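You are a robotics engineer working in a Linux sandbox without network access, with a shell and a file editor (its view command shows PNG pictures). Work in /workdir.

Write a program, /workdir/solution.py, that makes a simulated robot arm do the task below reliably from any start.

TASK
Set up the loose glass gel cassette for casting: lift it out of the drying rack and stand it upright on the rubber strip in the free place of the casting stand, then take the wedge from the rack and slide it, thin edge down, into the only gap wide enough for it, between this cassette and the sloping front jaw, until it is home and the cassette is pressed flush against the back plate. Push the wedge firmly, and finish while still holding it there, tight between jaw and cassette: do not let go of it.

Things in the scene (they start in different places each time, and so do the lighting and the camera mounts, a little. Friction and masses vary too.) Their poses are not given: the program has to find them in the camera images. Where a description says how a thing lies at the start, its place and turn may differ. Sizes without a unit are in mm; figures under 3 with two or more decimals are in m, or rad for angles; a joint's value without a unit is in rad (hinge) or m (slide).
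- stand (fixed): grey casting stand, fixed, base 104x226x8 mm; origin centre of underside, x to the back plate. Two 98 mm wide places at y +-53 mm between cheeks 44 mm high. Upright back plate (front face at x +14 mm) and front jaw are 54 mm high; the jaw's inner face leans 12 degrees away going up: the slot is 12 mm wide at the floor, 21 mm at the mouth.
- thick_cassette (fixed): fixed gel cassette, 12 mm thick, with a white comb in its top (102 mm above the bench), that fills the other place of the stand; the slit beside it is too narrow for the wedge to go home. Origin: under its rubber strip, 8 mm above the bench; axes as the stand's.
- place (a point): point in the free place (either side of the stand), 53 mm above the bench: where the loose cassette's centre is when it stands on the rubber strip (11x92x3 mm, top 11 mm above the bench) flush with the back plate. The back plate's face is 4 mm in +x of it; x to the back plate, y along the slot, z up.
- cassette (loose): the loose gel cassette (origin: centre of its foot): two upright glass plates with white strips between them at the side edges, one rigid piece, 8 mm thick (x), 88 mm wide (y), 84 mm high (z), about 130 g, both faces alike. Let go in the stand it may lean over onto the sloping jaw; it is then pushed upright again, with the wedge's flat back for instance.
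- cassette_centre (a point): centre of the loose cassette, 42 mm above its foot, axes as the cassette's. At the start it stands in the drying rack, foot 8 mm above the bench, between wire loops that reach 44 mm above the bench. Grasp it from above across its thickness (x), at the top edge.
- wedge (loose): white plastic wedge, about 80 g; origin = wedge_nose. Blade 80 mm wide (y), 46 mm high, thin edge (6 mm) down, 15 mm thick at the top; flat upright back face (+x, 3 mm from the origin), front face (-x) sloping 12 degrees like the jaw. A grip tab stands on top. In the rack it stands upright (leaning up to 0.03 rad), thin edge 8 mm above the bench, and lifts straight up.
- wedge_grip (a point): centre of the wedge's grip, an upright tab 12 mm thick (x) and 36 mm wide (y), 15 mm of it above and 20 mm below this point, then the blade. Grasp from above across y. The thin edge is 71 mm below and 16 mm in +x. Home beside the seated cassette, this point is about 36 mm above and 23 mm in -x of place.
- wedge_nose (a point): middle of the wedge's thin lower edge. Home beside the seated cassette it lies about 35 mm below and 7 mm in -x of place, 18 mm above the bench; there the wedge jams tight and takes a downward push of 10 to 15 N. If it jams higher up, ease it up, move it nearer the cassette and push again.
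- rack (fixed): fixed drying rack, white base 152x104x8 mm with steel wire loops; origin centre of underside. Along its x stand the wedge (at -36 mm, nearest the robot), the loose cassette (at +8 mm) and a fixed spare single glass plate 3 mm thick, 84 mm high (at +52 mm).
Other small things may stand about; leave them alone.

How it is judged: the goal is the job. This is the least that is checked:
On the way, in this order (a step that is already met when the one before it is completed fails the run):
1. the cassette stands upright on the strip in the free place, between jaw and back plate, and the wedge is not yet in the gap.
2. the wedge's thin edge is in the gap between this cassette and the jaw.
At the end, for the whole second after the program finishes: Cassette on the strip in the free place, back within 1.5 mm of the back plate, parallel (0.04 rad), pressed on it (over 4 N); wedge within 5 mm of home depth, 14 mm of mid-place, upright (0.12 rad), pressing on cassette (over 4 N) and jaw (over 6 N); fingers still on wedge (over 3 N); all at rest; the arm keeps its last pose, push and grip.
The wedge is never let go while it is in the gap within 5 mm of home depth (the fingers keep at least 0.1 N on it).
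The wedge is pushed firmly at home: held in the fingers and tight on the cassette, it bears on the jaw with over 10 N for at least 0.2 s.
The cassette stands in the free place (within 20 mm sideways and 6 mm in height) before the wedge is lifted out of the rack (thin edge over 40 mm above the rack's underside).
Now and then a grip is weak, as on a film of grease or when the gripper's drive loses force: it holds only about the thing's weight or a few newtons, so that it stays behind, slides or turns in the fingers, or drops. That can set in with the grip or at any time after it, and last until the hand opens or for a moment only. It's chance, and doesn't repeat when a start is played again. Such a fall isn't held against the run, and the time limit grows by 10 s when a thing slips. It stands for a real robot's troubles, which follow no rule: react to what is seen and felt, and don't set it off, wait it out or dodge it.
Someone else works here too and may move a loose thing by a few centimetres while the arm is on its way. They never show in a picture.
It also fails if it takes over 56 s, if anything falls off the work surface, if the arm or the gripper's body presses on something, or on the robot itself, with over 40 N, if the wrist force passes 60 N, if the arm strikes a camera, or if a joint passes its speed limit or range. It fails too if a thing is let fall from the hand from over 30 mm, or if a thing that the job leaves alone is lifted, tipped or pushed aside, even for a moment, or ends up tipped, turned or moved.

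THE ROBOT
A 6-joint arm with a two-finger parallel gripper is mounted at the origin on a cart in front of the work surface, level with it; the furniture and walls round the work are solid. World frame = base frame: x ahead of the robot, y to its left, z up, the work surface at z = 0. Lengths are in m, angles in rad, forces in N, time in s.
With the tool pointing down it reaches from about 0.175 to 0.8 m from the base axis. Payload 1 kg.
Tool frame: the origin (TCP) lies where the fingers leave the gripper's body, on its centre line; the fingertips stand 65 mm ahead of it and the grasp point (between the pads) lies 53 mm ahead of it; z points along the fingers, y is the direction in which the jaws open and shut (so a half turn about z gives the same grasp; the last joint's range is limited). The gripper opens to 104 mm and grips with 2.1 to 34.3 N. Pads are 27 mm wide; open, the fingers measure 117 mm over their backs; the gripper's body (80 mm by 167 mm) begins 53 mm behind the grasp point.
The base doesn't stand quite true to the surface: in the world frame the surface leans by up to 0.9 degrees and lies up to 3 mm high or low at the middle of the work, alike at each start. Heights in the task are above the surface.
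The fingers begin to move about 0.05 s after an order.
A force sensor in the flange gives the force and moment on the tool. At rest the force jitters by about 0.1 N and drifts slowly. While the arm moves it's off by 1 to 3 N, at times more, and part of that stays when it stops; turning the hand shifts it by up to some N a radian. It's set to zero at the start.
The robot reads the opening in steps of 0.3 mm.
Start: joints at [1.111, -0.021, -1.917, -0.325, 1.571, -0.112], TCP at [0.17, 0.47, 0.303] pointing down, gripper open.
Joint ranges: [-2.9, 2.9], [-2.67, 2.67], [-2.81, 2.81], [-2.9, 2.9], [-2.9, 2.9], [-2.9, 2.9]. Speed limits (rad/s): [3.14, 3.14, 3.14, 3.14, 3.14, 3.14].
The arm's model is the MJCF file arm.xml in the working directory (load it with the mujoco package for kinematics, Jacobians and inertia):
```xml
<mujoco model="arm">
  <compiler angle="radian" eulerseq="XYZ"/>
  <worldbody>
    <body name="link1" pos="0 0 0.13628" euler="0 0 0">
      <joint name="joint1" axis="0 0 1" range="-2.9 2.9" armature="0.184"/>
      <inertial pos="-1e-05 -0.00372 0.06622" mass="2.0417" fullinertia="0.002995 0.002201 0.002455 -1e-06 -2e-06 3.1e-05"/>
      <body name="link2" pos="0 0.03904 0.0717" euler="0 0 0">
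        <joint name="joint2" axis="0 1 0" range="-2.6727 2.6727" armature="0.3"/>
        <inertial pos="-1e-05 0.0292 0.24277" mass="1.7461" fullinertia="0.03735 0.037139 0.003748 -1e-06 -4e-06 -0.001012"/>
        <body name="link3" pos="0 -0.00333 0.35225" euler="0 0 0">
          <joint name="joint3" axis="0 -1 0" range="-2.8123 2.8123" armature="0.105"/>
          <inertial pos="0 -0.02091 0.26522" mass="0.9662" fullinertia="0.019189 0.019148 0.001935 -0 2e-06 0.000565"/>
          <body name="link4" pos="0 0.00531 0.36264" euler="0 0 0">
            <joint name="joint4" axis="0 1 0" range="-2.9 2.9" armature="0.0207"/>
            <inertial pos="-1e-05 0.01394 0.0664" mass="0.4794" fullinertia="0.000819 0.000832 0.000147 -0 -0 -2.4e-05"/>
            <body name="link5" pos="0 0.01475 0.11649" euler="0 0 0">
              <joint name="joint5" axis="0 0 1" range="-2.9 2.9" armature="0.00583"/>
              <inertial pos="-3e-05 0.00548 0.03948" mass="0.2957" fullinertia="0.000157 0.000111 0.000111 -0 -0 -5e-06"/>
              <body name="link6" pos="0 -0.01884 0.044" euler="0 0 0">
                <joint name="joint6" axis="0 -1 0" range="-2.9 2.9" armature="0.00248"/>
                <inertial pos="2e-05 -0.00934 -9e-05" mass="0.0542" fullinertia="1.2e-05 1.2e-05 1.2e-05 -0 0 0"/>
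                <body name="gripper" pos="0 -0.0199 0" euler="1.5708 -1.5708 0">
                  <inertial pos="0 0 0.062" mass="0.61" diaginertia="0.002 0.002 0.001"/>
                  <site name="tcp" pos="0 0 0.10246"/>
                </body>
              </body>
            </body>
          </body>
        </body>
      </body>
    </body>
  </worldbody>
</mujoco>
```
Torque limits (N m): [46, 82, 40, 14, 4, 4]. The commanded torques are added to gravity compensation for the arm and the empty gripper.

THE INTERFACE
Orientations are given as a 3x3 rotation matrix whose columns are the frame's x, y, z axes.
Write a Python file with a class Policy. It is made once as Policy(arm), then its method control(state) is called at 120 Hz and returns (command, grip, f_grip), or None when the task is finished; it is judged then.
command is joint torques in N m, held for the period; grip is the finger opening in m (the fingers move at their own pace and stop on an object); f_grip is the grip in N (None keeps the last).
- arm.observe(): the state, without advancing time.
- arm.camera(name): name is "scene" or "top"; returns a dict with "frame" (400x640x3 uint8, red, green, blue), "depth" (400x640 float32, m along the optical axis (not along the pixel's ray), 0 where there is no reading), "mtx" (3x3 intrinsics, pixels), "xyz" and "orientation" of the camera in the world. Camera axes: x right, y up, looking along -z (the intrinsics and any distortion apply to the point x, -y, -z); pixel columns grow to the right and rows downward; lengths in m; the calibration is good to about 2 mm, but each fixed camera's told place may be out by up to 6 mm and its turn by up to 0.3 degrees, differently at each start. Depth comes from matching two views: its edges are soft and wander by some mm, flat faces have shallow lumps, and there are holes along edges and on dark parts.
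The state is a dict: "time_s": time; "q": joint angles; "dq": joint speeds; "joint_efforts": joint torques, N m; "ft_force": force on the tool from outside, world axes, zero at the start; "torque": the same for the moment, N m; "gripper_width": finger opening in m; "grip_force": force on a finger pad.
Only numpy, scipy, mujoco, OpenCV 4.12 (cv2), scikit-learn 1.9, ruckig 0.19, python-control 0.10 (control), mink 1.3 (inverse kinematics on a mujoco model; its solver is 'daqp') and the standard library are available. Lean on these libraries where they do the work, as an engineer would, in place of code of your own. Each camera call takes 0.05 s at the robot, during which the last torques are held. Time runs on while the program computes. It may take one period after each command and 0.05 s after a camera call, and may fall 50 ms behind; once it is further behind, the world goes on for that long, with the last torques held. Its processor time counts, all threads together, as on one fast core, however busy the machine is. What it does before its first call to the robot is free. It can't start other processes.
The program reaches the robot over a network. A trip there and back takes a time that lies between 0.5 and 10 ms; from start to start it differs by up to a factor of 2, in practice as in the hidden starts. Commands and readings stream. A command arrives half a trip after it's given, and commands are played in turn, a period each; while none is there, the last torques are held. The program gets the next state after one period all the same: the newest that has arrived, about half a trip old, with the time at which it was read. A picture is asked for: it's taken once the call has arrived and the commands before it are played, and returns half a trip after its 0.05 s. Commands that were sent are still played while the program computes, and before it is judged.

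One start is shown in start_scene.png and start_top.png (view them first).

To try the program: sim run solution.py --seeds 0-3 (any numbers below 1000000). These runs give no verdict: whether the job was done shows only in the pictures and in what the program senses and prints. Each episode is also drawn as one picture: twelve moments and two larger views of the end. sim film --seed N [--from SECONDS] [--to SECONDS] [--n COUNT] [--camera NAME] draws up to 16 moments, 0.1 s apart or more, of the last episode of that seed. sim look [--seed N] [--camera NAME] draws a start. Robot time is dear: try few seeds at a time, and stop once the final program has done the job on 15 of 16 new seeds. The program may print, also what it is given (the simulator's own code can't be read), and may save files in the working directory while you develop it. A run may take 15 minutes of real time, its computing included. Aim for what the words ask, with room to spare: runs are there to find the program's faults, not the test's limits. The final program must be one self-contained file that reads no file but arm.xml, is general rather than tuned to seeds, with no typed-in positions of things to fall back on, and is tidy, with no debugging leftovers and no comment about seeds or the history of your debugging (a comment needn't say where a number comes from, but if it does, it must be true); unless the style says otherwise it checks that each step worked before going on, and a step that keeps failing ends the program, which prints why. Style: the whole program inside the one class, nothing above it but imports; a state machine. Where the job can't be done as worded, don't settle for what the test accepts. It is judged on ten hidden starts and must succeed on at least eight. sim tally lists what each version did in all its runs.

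View /workdir/start_scene.png

View /workdir/start_top.png

```bash
cd /workdir; ls -la; cat arm.xml; sim --help; sim run --help; sim look --help; sim film --help; nproc; python -V
```

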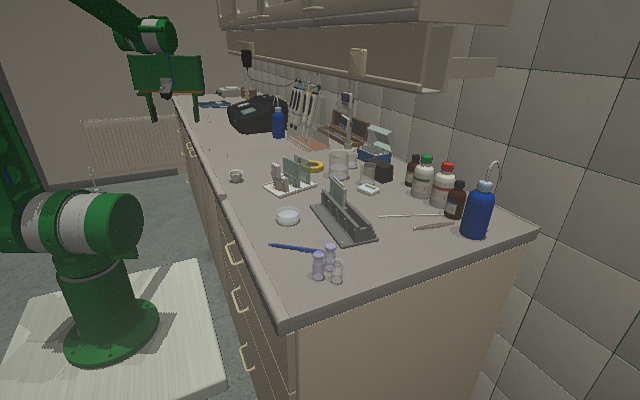

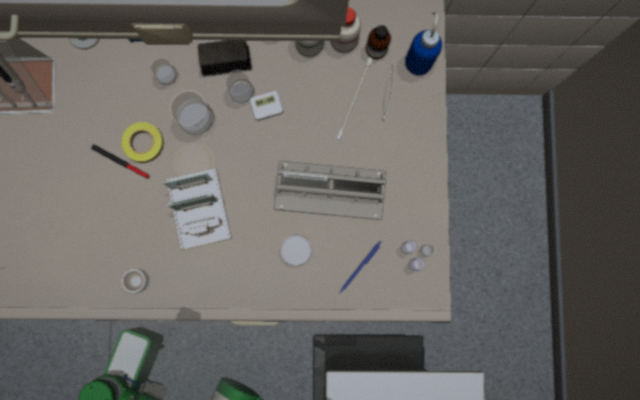

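```text
total 784
drwxr-xr-x  3 agent agent   4096 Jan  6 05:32 .
drwxr-xr-x 23 root  root    4096 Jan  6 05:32 ..
-rw-r--r--  1 agent agent   2084 Jan  1  1970 arm.xml
drwxr-xr-x  2 agent agent   4096 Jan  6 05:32 pics
-rw-r--r--  1 agent agent 414329 Jan  1  1970 start_scene.png
-rw-r--r--  1 agent agent 365045 Jan  1  1970 start_top.png
<mujoco model="arm">
  <compiler angle="radian" eulerseq="XYZ"/>
  <worldbody>
    <body name="link1" pos="0 0 0.13628" euler="0 0 0">
      <joint name="joint1" axis="0 0 1" range="-2.9 2.9" armature="0.184"/>
      <inertial pos="-1e-05 -0.00372 0.06622" mass="2.0417" fullinertia="0.002995 0.002201 0.002455 -1e-06 -2e-06 3.1e-05"/>
      <body name="link2" pos="0 0.03904 0.0717" euler="0 0 0">
        <joint name="joint2" axis="0 1 0" range="-2.6727 2.6727" armature="0.3"/>
        <inertial pos="-1e-05 0.0292 0.24277" mass="1.7461" fullinertia="0.03735 0.037139 0.003748 -1e-06 -4e-06 -0.001012"/>
        <body name="link3" pos="0 -0.00333 0.35225" euler="0 0 0">
          <joint name="joint3" axis="0 -1 0" range="-2.8123 2.8123" armature="0.105"/>
          <inertial pos="0 -0.02091 0.26522" mass="0.9662" fullinertia="0.019189 0.019148 0.001935 -0 2e-06 0.000565"/>
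          <body name="link4" pos="0 0.00531 0.36264" euler="0 0 0">
            <joint name="joint4" axis="0 1 0" range="-2.9 2.9" armature="0.0207"/>
            <inertial pos="-1e-05 0.01394 0.0664" mass="0.4794" fullinertia="0.000819 0.000832 0.000147 -0 -0 -2.4e-05"/>
            <body name="link5" pos="0 0.01475 0.11649" euler="0 0 0">
              <joint name="joint5" axis="0 0 1" range="-2.9 2.9" armature="0.00583"/>
              <inertial pos="-3e-05 0.00548 0.03948" mass="0.2957" fullinertia="0.000157 0.000111 0.000111 -0 -0 -5e-06"/>
              <body name="link6" pos="0 -0.01884 0.044" euler="0 0 0">
                <joint name="joint6" axis="0 -1 0" range="-2.9 2.9" armature="0.00248"/>
                <inertial pos="2e-05 -0.00934 -9e-05" mass="0.0542" fullinertia="1.2e-05 1.2e-05 1.2e-05 -0 0 0"/>
                <body name="gripper" pos="0 -0.0199 0" euler="1.5708 -1.5708 0">
                  <inertial pos="0 0 0.062" mass="0.61" diaginertia="0.002 0.002 0.001"/>
                  <site name="tcp" pos="0 0 0.10246"/>
                </body>
              </body>
            </body>
          </body>
        </body>
      </body>
    </body>
  </worldbody>
</mujoco>usage: sim [-h] {run,look,film,tally} ...

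positional arguments:
  {run,look,film,tally}

options:
  -h, --help            show this help message and exit
usage: sim run [-h] [--seeds SEEDS] [--film] program

positional arguments:
  program

options:
  -h, --help     show this help message and exit
  --seeds SEEDS
  --film
usage: sim look [-h] [--seed SEED] [--camera CAMERA]

options:
  -h, --help       show this help message and exit
  --seed SEED
  --camera CAMERA
usage: sim film [-h] [--seed SEED] [--from START] [--to STOP] [--n N]
                [--camera CAMERA]

options:
  -h, --help       show this help message and exit
  --seed SEED
  --from START
  --to STOP
  --n N
  --camera CAMERA
4
Python 3.13.15
```

```bash
cd /workdir; mkdir -p data; cat > grab.py <<'E'
import numpy as np, pickle, time, os
class Policy:
    def __init__(s, arm):
        s.arm=arm; s.n=0
        st=arm.observe(); s.q0=np.array(st['q']); s.out=[]
        print(st)
    def control(s, st):
        s.n+=1
        if s.n%6==0:
            c=s.arm.camera(['top','scene'][len(s.out)%2]); s.out.append(c)
            if len(s.out)==8:
                k=len(os.listdir('data'))
                pickle.dump(s.out,open('data/g%d.pkl'%k,'wb')); print(k,{a:b for a,b in s.out[0].items() if a not in('frame','depth')},{a:b for a,b in s.out[1].items() if a not in('frame','depth')})
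                return None
        return np.array([60,60,40,8,2,1])*(s.q0-st['q'])-np.array([3,3,2,.3,.1,.05])*st['dq'],0.1,None
E
time sim run grab.py --seeds 0-3; ls pics data
```

```text
seed 0: ran (2.1 s)
  peaks (forces smoothed over 0.04 s; joint_speed as a share of its limit): {'wrist_N': 0.55, 'joint_speed': 0.04}
  printed:
    {'time_s': 0.0, 'q': array([ 1.11326312, -0.0191996 , -1.92024481, -0.32025971,  1.57139077,
           -0.11185104]), 'dq': array([ 5.75620508e-04, -3.28273571e-04, -1.17634579e-03, -4.27015561e-04,
           -9.58876678e-04, -3.78267233e-05]), 'joint_efforts': array([-0.01355737, -8.30738395,  9.13970752, -1.84608504, -0.01339608,
            0.01064613]), 'ft_force': array([0., 0., 0.]), 'torque': array([-6.88445792e-05, -9.68665224e-04,  5.85955668e-04]), 'grip_force': 0.0, 'gripper_width': 0.10373000000000002}
    3 {'mtx': array([[665.47829225,   0.        , 315.1080799 ],
           [  0.        , 665.47829225, 196.52174059],
           [  0.        ,   0.        ,   1.        ]]), 'xyz': array([0.35229921, 0.22147291, 1.37836349]), 'orientation': array([[ 0.00268506,  0.99294725, -0.11852656],
           [-0.99994288,  0.00389218,  0.00995408],
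           [ 0.0103452 ,  0.11849306,  0.99290099]])} {'mtx': array([[318.26518312,   0.        , 321.41015523],
           [  0.        , 318.26518312, 197.75123239],
           [  0.        ,   0.        ,   1.        ]]), 'xyz': array([ 0.12775973, -0.48444498,  0.44265609]), 'orientation': array([[ 0.87417199,  0.23745823, -0.42359996],
           [-0.48466419,  0.37201662, -0.79164655],
           [-0.03039676,  0.89733897,  0.44029401]])}
seed 1: ran (2.1 s)
  peaks (forces smoothed over 0.04 s; joint_speed as a share of its limit): {'wrist_N': 0.55, 'joint_speed': 0.04}
  printed:
    {'time_s': 0.0, 'q': array([ 1.11327683, -0.01918704, -1.92026394, -0.32027336,  1.57139464,
           -0.11181477]), 'dq': array([-2.15947052e-04,  2.29726353e-04, -1.00751808e-03,  1.74638668e-06,
            1.24380876e-03,  9.60949758e-04]), 'joint_efforts': array([-7.79508329e-03, -8.34222849e+00,  9.15285907e+00, -1.84213885e+00,
            1.59672669e-02,  2.47621632e-02]), 'ft_force': array([0., 0., 0.]), 'torque': array([0.01122738, 0.00748449, 0.0042306 ]), 'grip_force': 0.0, 'gripper_width': 0.10373000000000002}
    0 {'mtx': array([[665.47829225,   0.        , 315.1080799 ],
           [  0.        , 665.47829225, 196.52174059],
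           [  0.        ,   0.        ,   1.        ]]), 'xyz': array([0.35204875, 0.21074492, 1.37397138]), 'orientation': array([[-0.01917238,  0.99538284, -0.09405005],
           [-0.99972883, -0.01784219,  0.01496408],
           [ 0.01321692,  0.09431145,  0.995455  ]])} {'mtx': array([[318.26518312,   0.        , 321.41015523],
           [  0.        , 318.26518312, 197.75123239],
           [  0.        ,   0.        ,   1.        ]]), 'xyz': array([ 0.14394612, -0.46603872,  0.44507296]), 'orientation': array([[ 0.87157351,  0.21969699, -0.43828397],
           [-0.49025229,  0.38416345, -0.78234975],
           [-0.00350721,  0.89674504,  0.44253364]])}
seed 2: ran (2.1 s)
  peaks (forces smoothed over 0.04 s; joint_speed as a share of its limit): {'wrist_N': 0.55, 'joint_speed': 0.04}
  printed:
    {'time_s': 0.0, 'q': array([ 1.11329528, -0.01918657, -1.92025512, -0.32026099,  1.57137973,
           -0.11180377]), 'dq': array([-0.00035869, -0.00048495,  0.00069787,  0.00046239,  0.00068916,
           -0.00087951]), 'joint_efforts': array([-0.01346192, -8.36565138,  9.13866909, -1.84661476, -0.01098496,
           -0.0191237 ]), 'ft_force': array([0., 0., 0.]), 'torque': array([-0.00017235,  0.00163109,  0.00123   ]), 'grip_force': 0.0, 'gripper_width': 0.10373000000000002}
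    1 {'mtx': array([[665.47829225,   0.        , 315.1080799 ],
           [  0.        , 665.47829225, 196.52174059],
           [  0.        ,   0.        ,   1.        ]]), 'xyz': array([0.33849471, 0.20346418, 1.40298475]), 'orientation': array([[-0.02927406,  0.99294031, -0.11494599],
           [-0.999569  , -0.02882681,  0.00555165],
           [ 0.00219894,  0.11505897,  0.99335623]])} {'mtx': array([[318.26518312,   0.        , 321.41015523],
           [  0.        , 318.26518312, 197.75123239],
           [  0.        ,   0.        ,   1.        ]]), 'xyz': array([ 0.12314653, -0.48467244,  0.45127837]), 'orientation': array([[ 0.8761836 ,  0.21515296, -0.43129051],
           [-0.48196586,  0.3973333 , -0.78091944],
           [ 0.00334895,  0.8920961 ,  0.4518333 ]])}
seed 3: ran (2.1 s)
  peaks (forces smoothed over 0.04 s; joint_speed as a share of its limit): {'wrist_N': 0.55, 'joint_speed': 0.04}
  printed:
    {'time_s': 0.0, 'q': array([ 1.11328199, -0.01918903, -1.92026881, -0.32026255,  1.5714131 ,
           -0.111822  ]), 'dq': array([-5.47201695e-04,  5.99868308e-04,  9.52281195e-05,  6.90245510e-04,
           -2.30558999e-04, -6.10700603e-04]), 'joint_efforts': array([-3.57020129e-02, -8.40500415e+00,  9.13268272e+00, -1.81680330e+00,
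            1.55420563e-03, -3.79341069e-03]), 'ft_force': array([0., 0., 0.]), 'torque': array([-0.00883869,  0.00138438,  0.00673796]), 'grip_force': 0.0, 'gripper_width': 0.10373000000000002}
    2 {'mtx': array([[665.47829225,   0.        , 315.1080799 ],
           [  0.        , 665.47829225, 196.52174059],
           [  0.        ,   0.        ,   1.        ]]), 'xyz': array([0.35371419, 0.20299486, 1.39781381]), 'orientation': array([[-0.01244982,  0.99475553, -0.10152063],
           [-0.99991229, -0.01192668,  0.00575833],
           [ 0.00451733,  0.10158341,  0.99481677]])} {'mtx': array([[318.26518312,   0.        , 321.41015523],
           [  0.        , 318.26518312, 197.75123239],
           [  0.        ,   0.        ,   1.        ]]), 'xyz': array([ 0.13272469, -0.47296104,  0.45538634]), 'orientation': array([[ 0.88980817,  0.18274356, -0.41814616],
           [-0.45576634,  0.40160988, -0.79434662],
           [ 0.0227699 ,  0.89739305,  0.44064412]])}
seed 0 drawn, picture: /workdir/pics/film_4_0.png
seed 1 drawn, picture: /workdir/pics/film_4_1.png
seed 2 drawn, picture: /workdir/pics/film_4_2.png
seed 3 drawn, picture: /workdir/pics/film_4_3.png
4 run
data:
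g0.pkl
g1.pkl
g2.pkl
g3.pkl

pics:
film_4_0.png
film_4_1.png
film_4_2.png
film_4_3.png

real	0m15.140s
user	0m0.022s
sys	0m0.004s
```

```bash
cd /workdir; cat > v.py <<'E'
import pickle,numpy as np,cv2
def cloud(c,d=None):
    d=c['depth'] if d is None else d
    K=c['mtx'];v,u=np.mgrid[:400,:640]
    P=np.stack([(u-K[0,2])/K[0,0]*d,-(v-K[1,2])/K[1,1]*d,-d],-1)
    return P@c['orientation'].T+c['xyz']
if __name__=='__main__':
  for k in (3,0):
    o=pickle.load(open(f'data/g{k}.pkl','rb'))
    rows=[]
    for i,(x0,y0) in enumerate([(150,130),(220,130)]):
        c=o[i];z=cloud(c)[...,2]
        zc=cv2.applyColorMap(np.clip((z+.01)/.12*255,0,255).astype('u1'),cv2.COLORMAP_TURBO);zc[c['depth']==0]=0
        w,h=(270,150) if i==0 else (180,125)
        ims=[cv2.resize(a[y0:y0+h,x0:x0+w],(900,int(900*h/w)),interpolation=cv2.INTER_NEAREST) for a in (c['frame'][...,::-1],zc)]
        rows.append(np.hstack(ims))
        D=np.array([a['depth'] for a in o[i::2]]);m=(D>0).all(0)
        print(np.median(D.std(0)[m]), np.std(np.array([a['frame'] for a in o[i::2]]).astype(float),0).mean())
    cv2.imwrite(f'pics/v{k}.png',np.vstack(rows))
E
python v.py
```

View /workdir/pics/v3.png

View /workdir/pics/v0.png

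View /workdir/pics/film_4_2.png

```text
0.0030324124 1.3676599056366072
0.0014143856 1.3436021987275042
0.0031065047 1.4227513656884014
0.0013938508 1.4201971034345042
```

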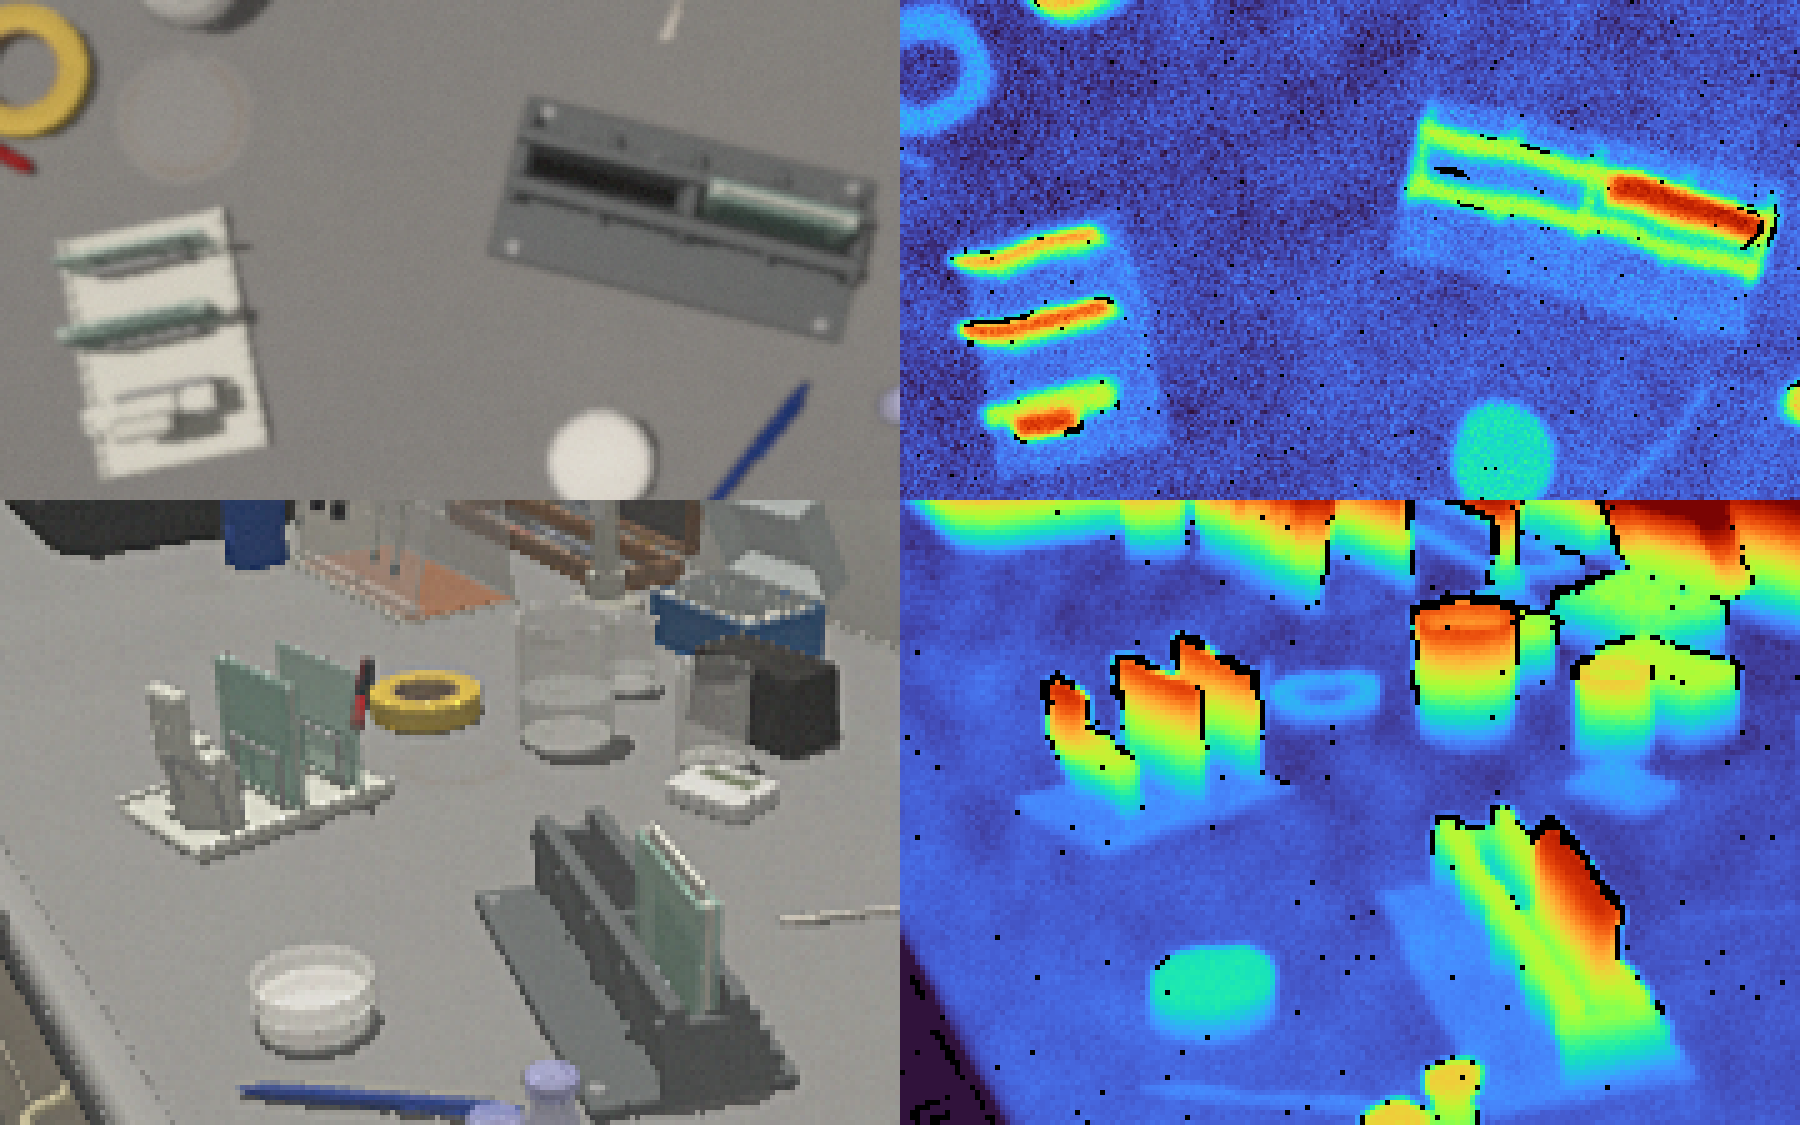

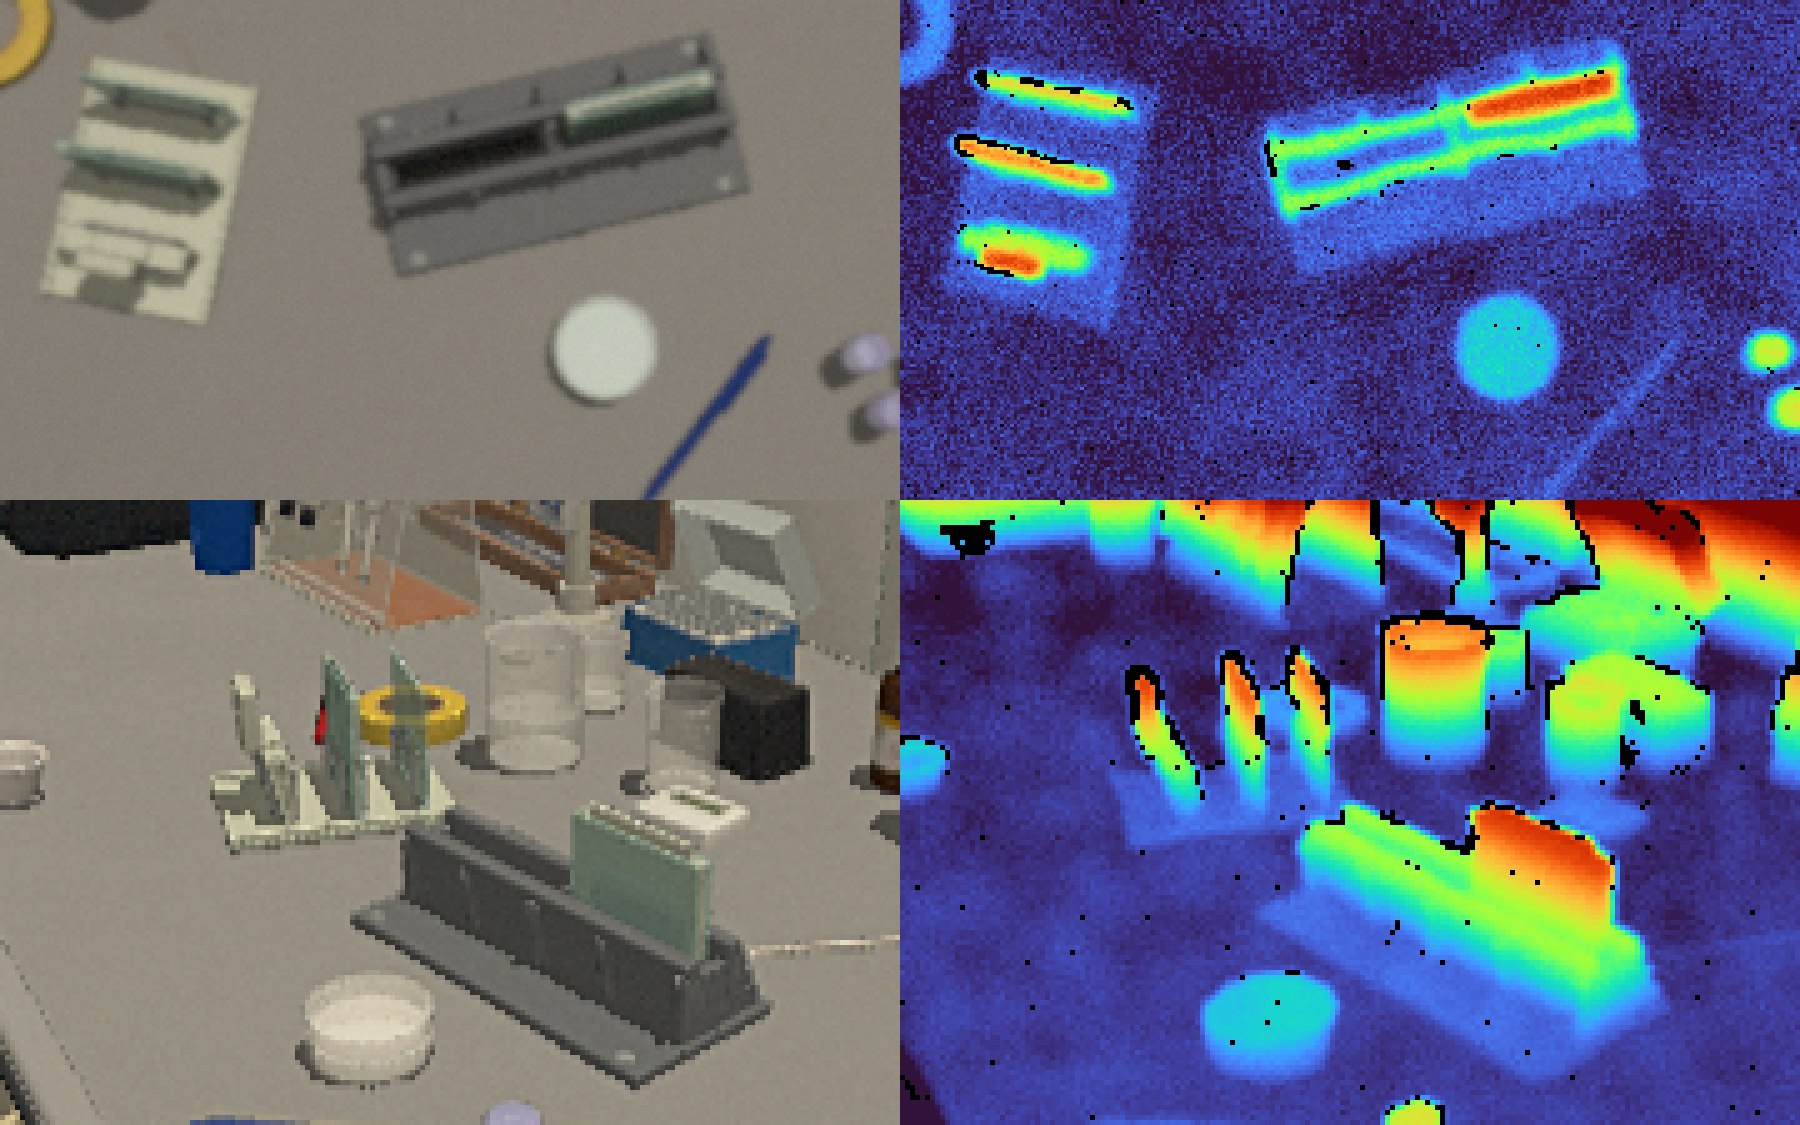

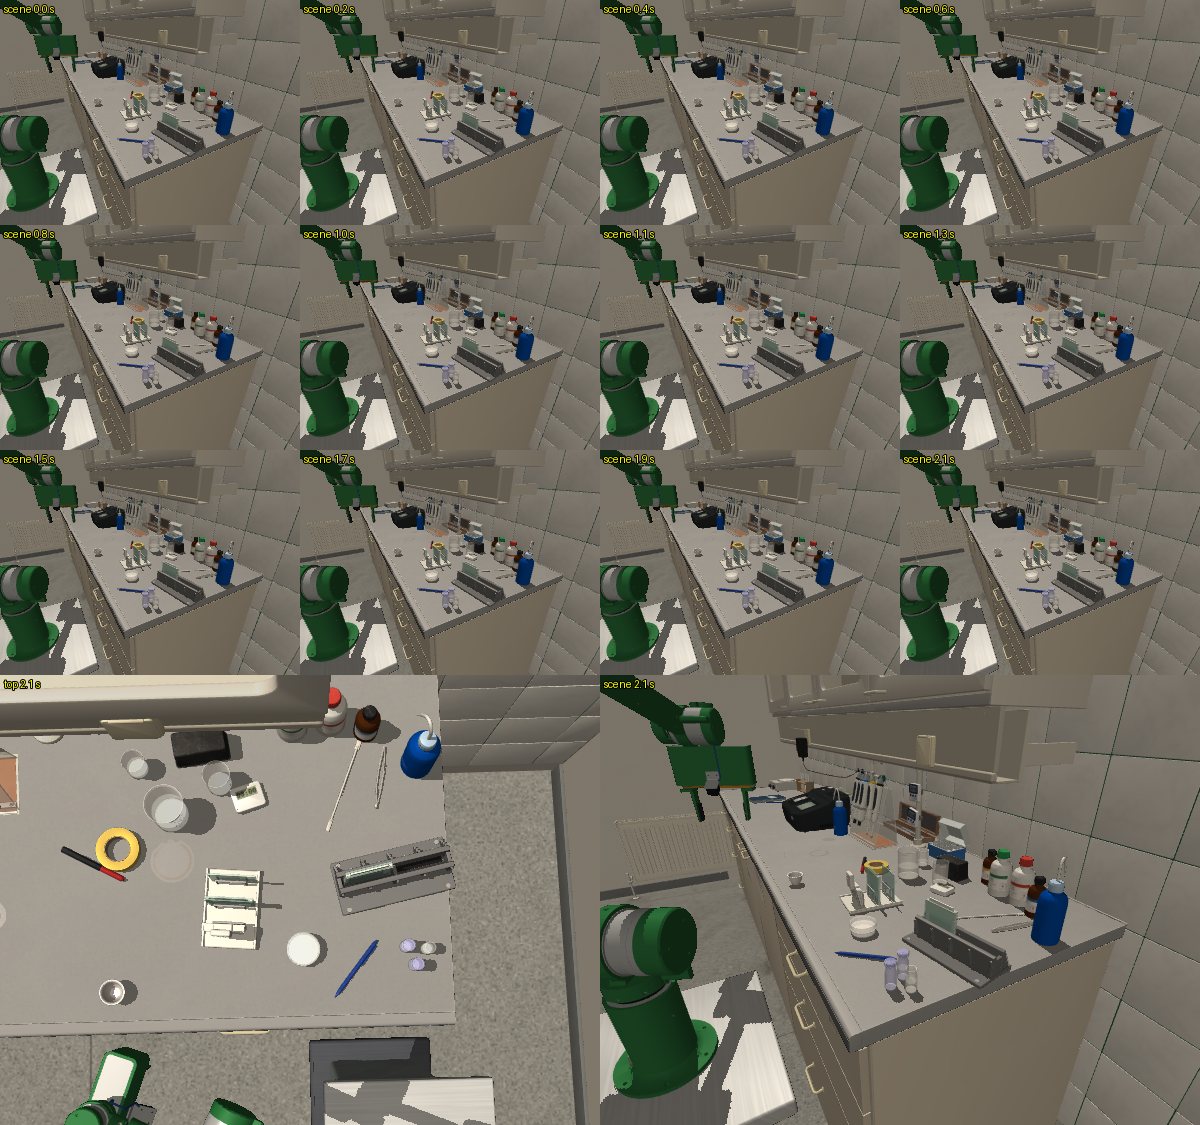

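```bash
cd /workdir; cat > v2.py <<'E'
from v import *
import mujoco
np.set_printoptions(precision=4,suppress=True)
m=mujoco.MjModel.from_xml_path('arm.xml');d=mujoco.MjData(m)
for q in ([1.111, -0.021, -1.917, -0.325, 1.571, -0.112],[ 1.11326312, -0.0191996 , -1.92024481, -0.32025971,  1.57139077,-0.11185104]):
    d.qpos[:]=q;mujoco.mj_forward(m,d);print(d.site_xpos,d.site_xmat.reshape(3,3))
rows=[]
for k in range(4):
    o=pickle.load(open(f'data/g{k}.pkl','rb'));ims=[]
    for i in range(2):
        D=np.array([a['depth'] for a in o[i::2]]);n=(D>0).sum(0);dm=D.sum(0)/np.maximum(n,1)
        P=cloud(o[i],dm)[n>1]
        Q=P[(P[:,0]>.3)&(P[:,0]<.7)&(P[:,1]>0)&(P[:,1]<.7)&(abs(P[:,2])<.02)]
        A=np.c_[Q[:,:2]-[.5,.3],np.ones(len(Q))];w=np.ones(len(Q),bool)
        for t in (.01,.005,.004,.003,.003):
            c=np.linalg.lstsq(A[w],Q[w,2],rcond=None)[0];w=abs(A@c-Q[:,2])<t
        print(k,i,c,np.std((A@c-Q[:,2])[w]))
        P[:,2]-=np.c_[P[:,:2]-[.5,.3],np.ones(len(P))]@c
        P=P[(P[:,2]>.005)&(P[:,2]<.13)];P=P[np.argsort(P[:,2])]
        im=np.zeros((450,900,3),'u1');col=cv2.applyColorMap(np.clip(P[:,2]/.11*255,0,255).astype('u1')[:,None],cv2.COLORMAP_TURBO)[:,0]
        for p,cc in zip(P,col): cv2.circle(im,(int((.6-p[1])*1500),int((.65-p[0])*1500)),1,cc.tolist(),-1)
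        ims.append(im)
    rows.append(np.hstack(ims))
cv2.imwrite('pics/pc.png',np.vstack(rows))
o=pickle.load(open(f'data/g0.pkl','rb'))
ims=[]
for c in o[0::2]:
    z=cloud(c)[...,2];zc=cv2.applyColorMap(np.clip((z+.01)/.12*255,0,255).astype('u1'),cv2.COLORMAP_TURBO);zc[c['depth']==0]=0
    ims.append(cv2.resize(zc[130:250,150:400],None,fx=3.5,fy=3.5,interpolation=0))
cv2.imwrite('pics/fr.png',np.vstack([np.hstack(ims[:2]),np.hstack(ims[2:])]))
E
python v2.py; python -c "import matplotlib; print(matplotlib.__version__)"
```

View /workdir/pics/pc.png

View /workdir/pics/fr.png

```text
[[0.1704 0.4699 0.3031]] [[ 0.3408  0.9401 -0.0003]
 [ 0.9401 -0.3408 -0.0001]
 [-0.0002 -0.0002 -1.    ]]
[[0.1687 0.4691 0.2998]] [[ 0.3388  0.9408 -0.0049]
 [ 0.9408 -0.3389 -0.0087]
 [-0.0099 -0.0017 -0.9999]]
0 0 [-0.0071 -0.0041 -0.0057] 0.0014486865344565888
0 1 [-0.0045 -0.0045 -0.0039] 0.0010280306709212184
1 0 [-0.007  -0.0068 -0.0019] 0.0014764853345695353
1 1 [-0.0033 -0.0029 -0.002 ] 0.0010008527477609506
2 0 [-0.0078 -0.0127 -0.0024] 0.0014798943100047025
2 1 [-0.0025 -0.0107 -0.0058] 0.0009998731836055833
3 0 [-0.0065 -0.008   0.0001] 0.0014539356081835837
3 1 [-0.0089 -0.0042  0.0017] 0.0009905866865127955
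3.11.2
```

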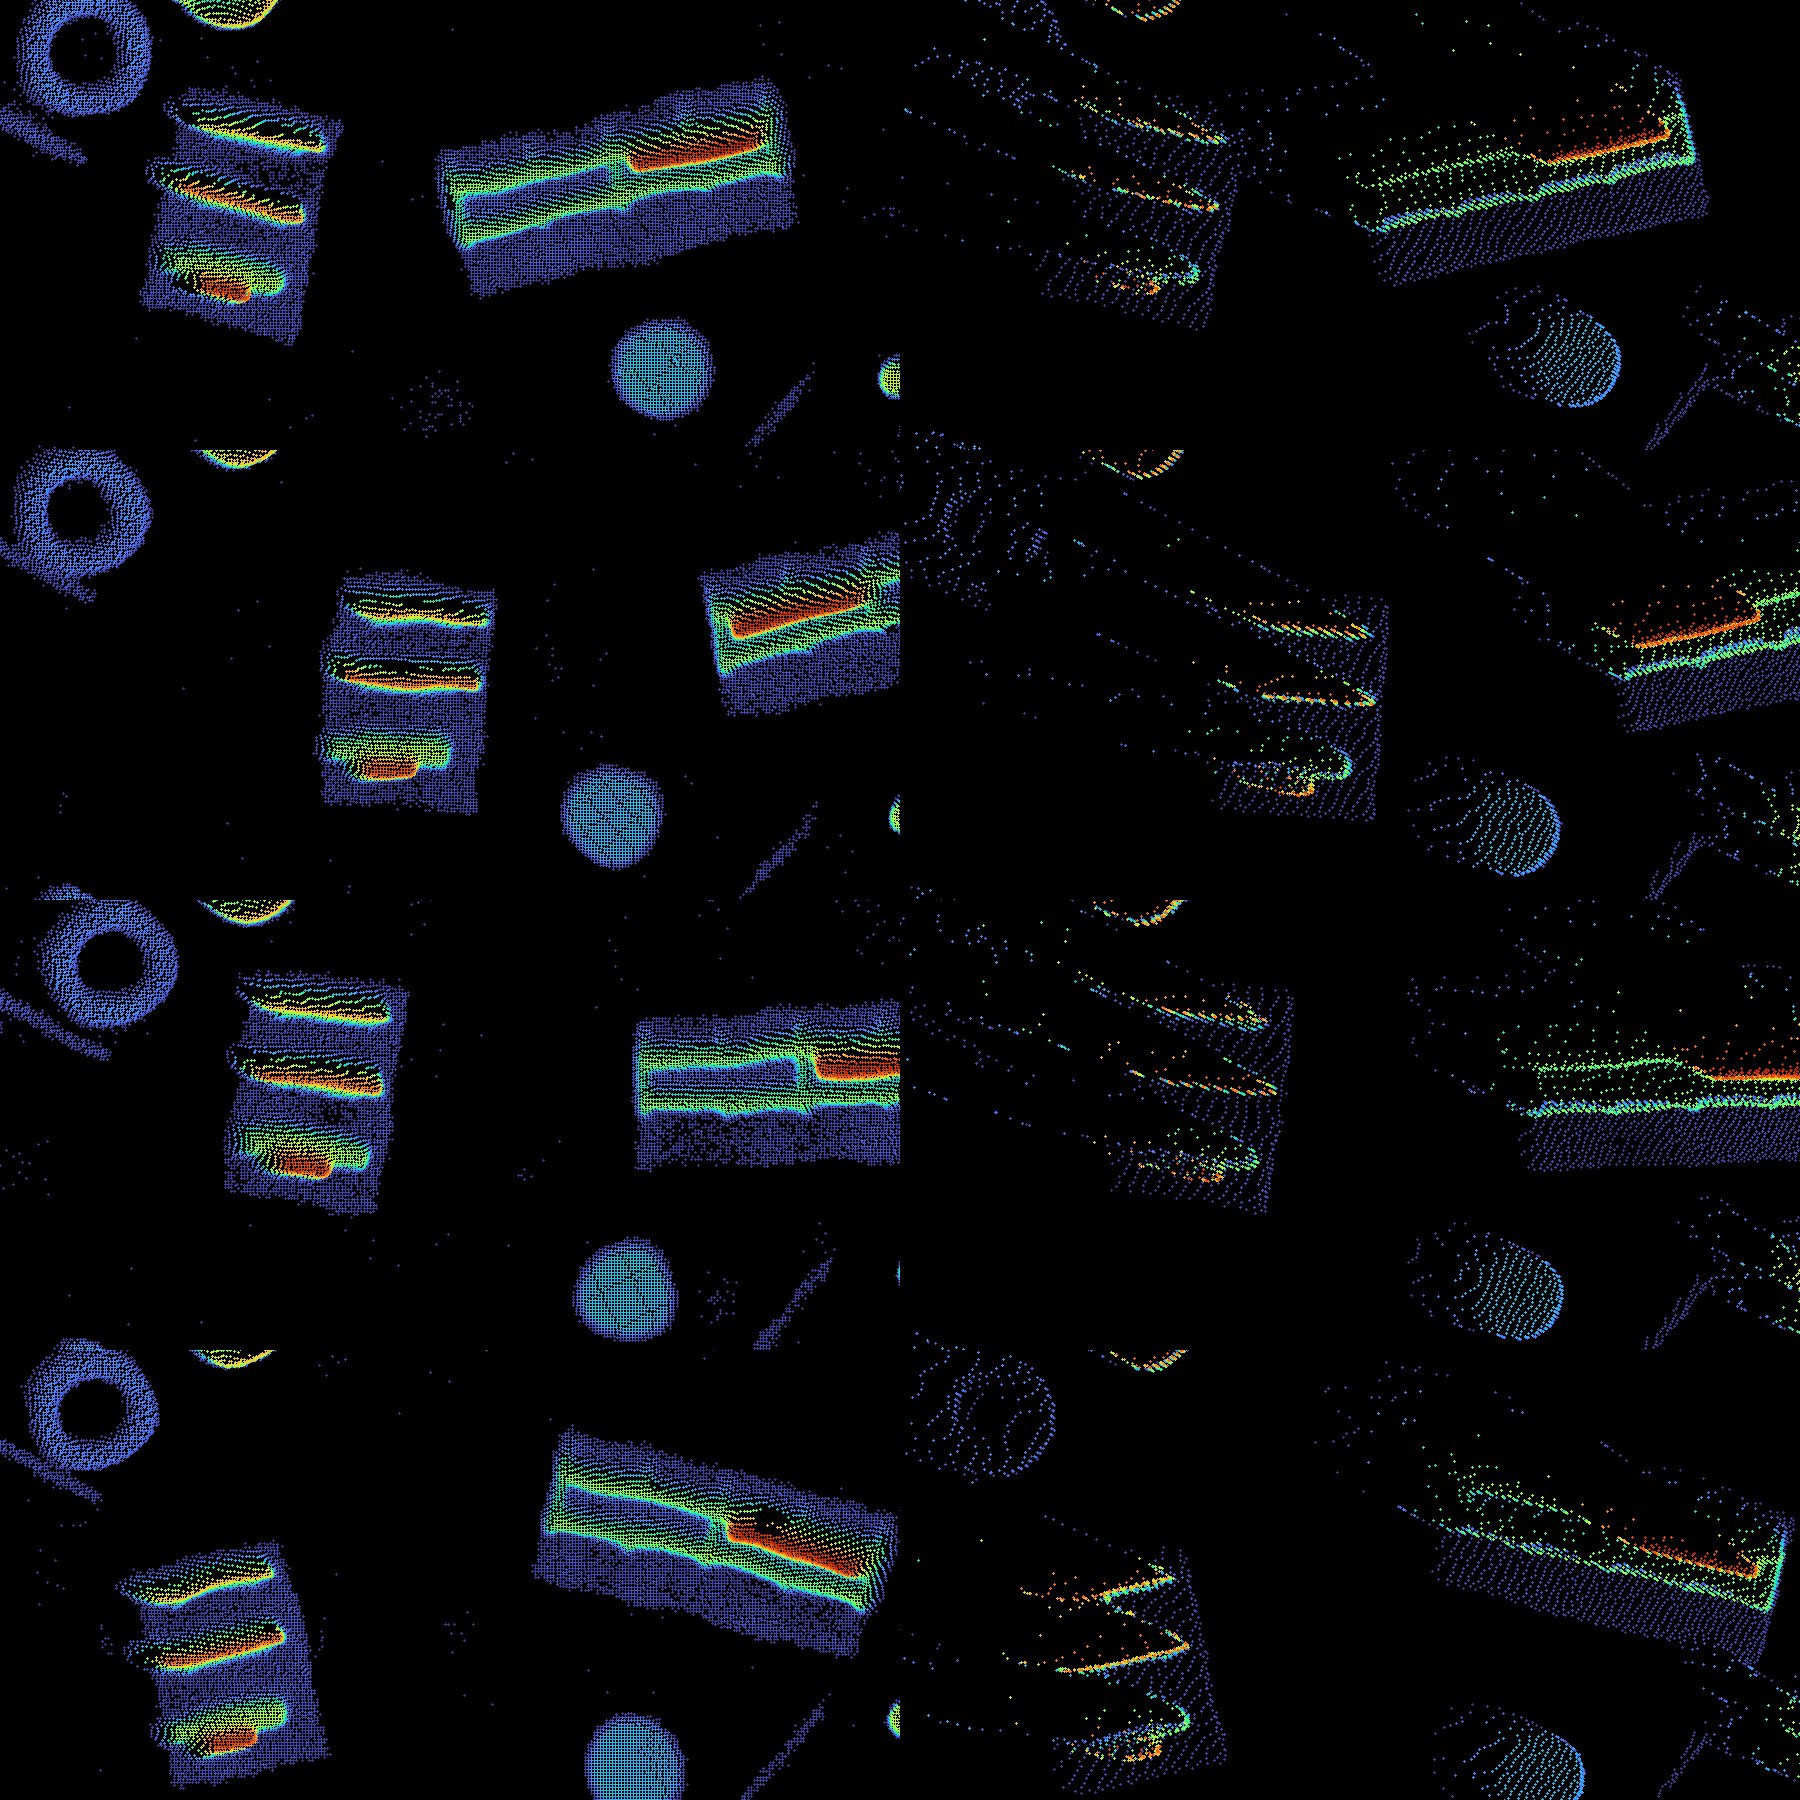

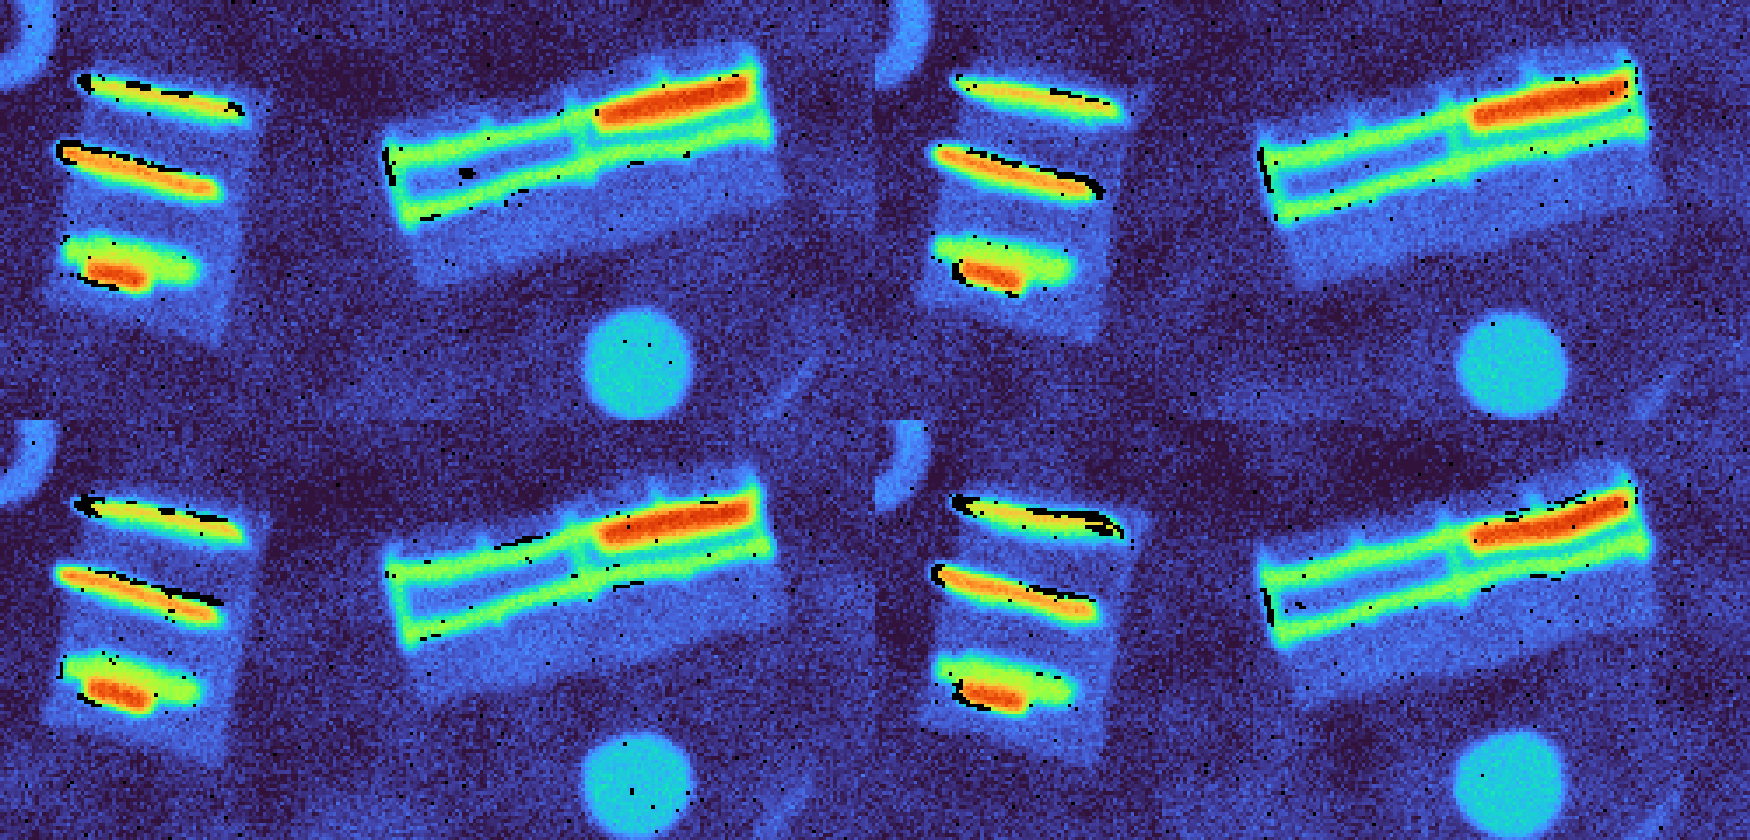

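```bash
cd /workdir; cat > ident.py <<'E'
import numpy as np, pickle, mujoco, os
from scipy.spatial.transform import Rotation as Rot
class Policy:
    def __init__(s, arm):
        s.arm=arm; s.m=mujoco.MjModel.from_xml_path('arm.xml'); s.d=mujoco.MjData(s.m)
        s.st=arm.observe(); s.qd=np.array(s.st['q']); s.v=np.zeros(6); s.a=np.zeros(6); s.I=np.zeros(6); s.log=[]; s.pics=[]; s.g=s.prog(); s.grip=.104; s.ex=np.zeros(6)
    def ik(s,p,yaw):
        R=np.array([[np.cos(yaw),np.sin(yaw),0],[np.sin(yaw),-np.cos(yaw),0],[0,0,-1]]);q=s.qd.copy();J=np.zeros((6,6))
        for i in range(100):
            s.d.qpos[:]=q;mujoco.mj_forward(s.m,s.d);mujoco.mj_jacSite(s.m,s.d,J[:3],J[3:],0)
            q+=.3*np.linalg.solve(J,np.r_[p-s.d.site_xpos[0],Rot.from_matrix(R@s.d.site_xmat[0].reshape(3,3).T).as_rotvec()])
        return q
    def go(s,q,T):
        q0=s.qd.copy();n=int(T*120)
        for i in range(1,n+1):
            u=i/n;s.qd=q0+(q-q0)*(10*u**3-15*u**4+6*u**5);s.v=(q-q0)*30*u*u*(1-u)**2/T;s.a=(q-q0)*(60*u-180*u*u+120*u**3)/T/T;yield
    def snap(s,n=6):
        for i in range(40): yield
        o=[]
        for i in range(n):
            for c in('top','scene'):
                o.append(s.arm.camera(c))
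                for j in range(3): yield
        s.pics.append((s.st,o))
    def prog(s):
        yield from s.snap(10)
        q0=s.qd.copy()
        for T,A in((1.5,.04),(1.2,.25),(.7,.25)):
            yield from s.go(q0+A*np.array([1,-1,1,1,1,1]),T); yield from s.go(q0,T)
        for k in range(6):
            for i in range(48):
                s.ex=np.array([4,4,3,1,.4,.25])*(np.arange(6)==k)*(1 if i%12<6 else -1)*(i<36);yield
        for p,y,g in(([.40,.35,.22],0,.104),([.40,.30,.22],np.pi/2,.04),([.45,.25,.22],.8,.0)):
            s.grip=g
            yield from s.go(s.ik(np.array(p),y),1.5); yield from s.snap()
    def control(s, st):
        s.st=st
        try: next(s.g)
        except StopIteration:
            pickle.dump((s.log,s.pics),open('data/id%d.pkl'%len(os.listdir('data')),'wb'));return None
        s.d.qpos[:]=st['q'];s.d.qvel[:]=0;mujoco.mj_forward(s.m,s.d);M=np.zeros((6,6));mujoco.mj_fullM(s.m,s.d,M) if False else None
        for i in range(6): mujoco.mj_mulM(s.m,s.d,M[i],np.eye(6)[i])
        e=s.qd-st['q'];s.I+=M@e*2000/120
        tau=M@(s.a+350*e+30*(s.v-st['dq']))+s.I+s.ex
        s.log.append(dict(st,tau=tau,qd=s.qd.copy(),v=s.v.copy(),a=s.a.copy(),M=M,g=s.d.qfrc_bias.copy(),grip=s.grip))
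        return tau,s.grip,20
E
sim run ident.py --seeds 4-5; ls data
```

```text
seed 4: stopped at 19.33 s: the program stopped with an error, or used up its computing time (19.33 s)
  peaks (forces smoothed over 0.04 s; joint_speed as a share of its limit): {'wrist_N': 2.62, 'joint_speed': 0.79}
  printed:
    Traceback (most recent call last):
      File "/workdir/ident.py", line 38, in control
        try: next(s.g)
             ~~~~^^^^^
    StopIteration
    
    During handling of the above exception, another exception occurred:
    
    Traceback (most recent call last):
      File "/workdir/ident.py", line 40, in control
        pickle.dump((s.log,s.pics),open('data/id%d.pkl'%len(os.listdir('data')),'wb'));return None
        ~~~~~~~~~~~^^^^^^^^^^^^^^^^^^^^^^^^^^^^^^^^^^^^^^^^^^^^^^^^^^^^^^^^^^^^^^^^^^^
    OSError: [Errno 27] File too large
seed 5: stopped at 19.32 s: the program stopped with an error, or used up its computing time (19.32 s)
  peaks (forces smoothed over 0.04 s; joint_speed as a share of its limit): {'wrist_N': 2.62, 'joint_speed': 0.78}
  printed:
    Traceback (most recent call last):
      File "/workdir/ident.py", line 38, in control
        try: next(s.g)
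             ~~~~^^^^^
    StopIteration
    
    During handling of the above exception, another exception occurred:
    
    Traceback (most recent call last):
      File "/workdir/ident.py", line 40, in control
        pickle.dump((s.log,s.pics),open('data/id%d.pkl'%len(os.listdir('data')),'wb'));return None
        ~~~~~~~~~~~^^^^^^^^^^^^^^^^^^^^^^^^^^^^^^^^^^^^^^^^^^^^^^^^^^^^^^^^^^^^^^^^^^^
    OSError: [Errno 27] File too large
seed 4 drawn, picture: /workdir/pics/film_6_4.png
seed 5 drawn, picture: /workdir/pics/film_6_5.png
2 run
g0.pkl
g1.pkl
g2.pkl
g3.pkl
id4.pkl
id5.pkl
```

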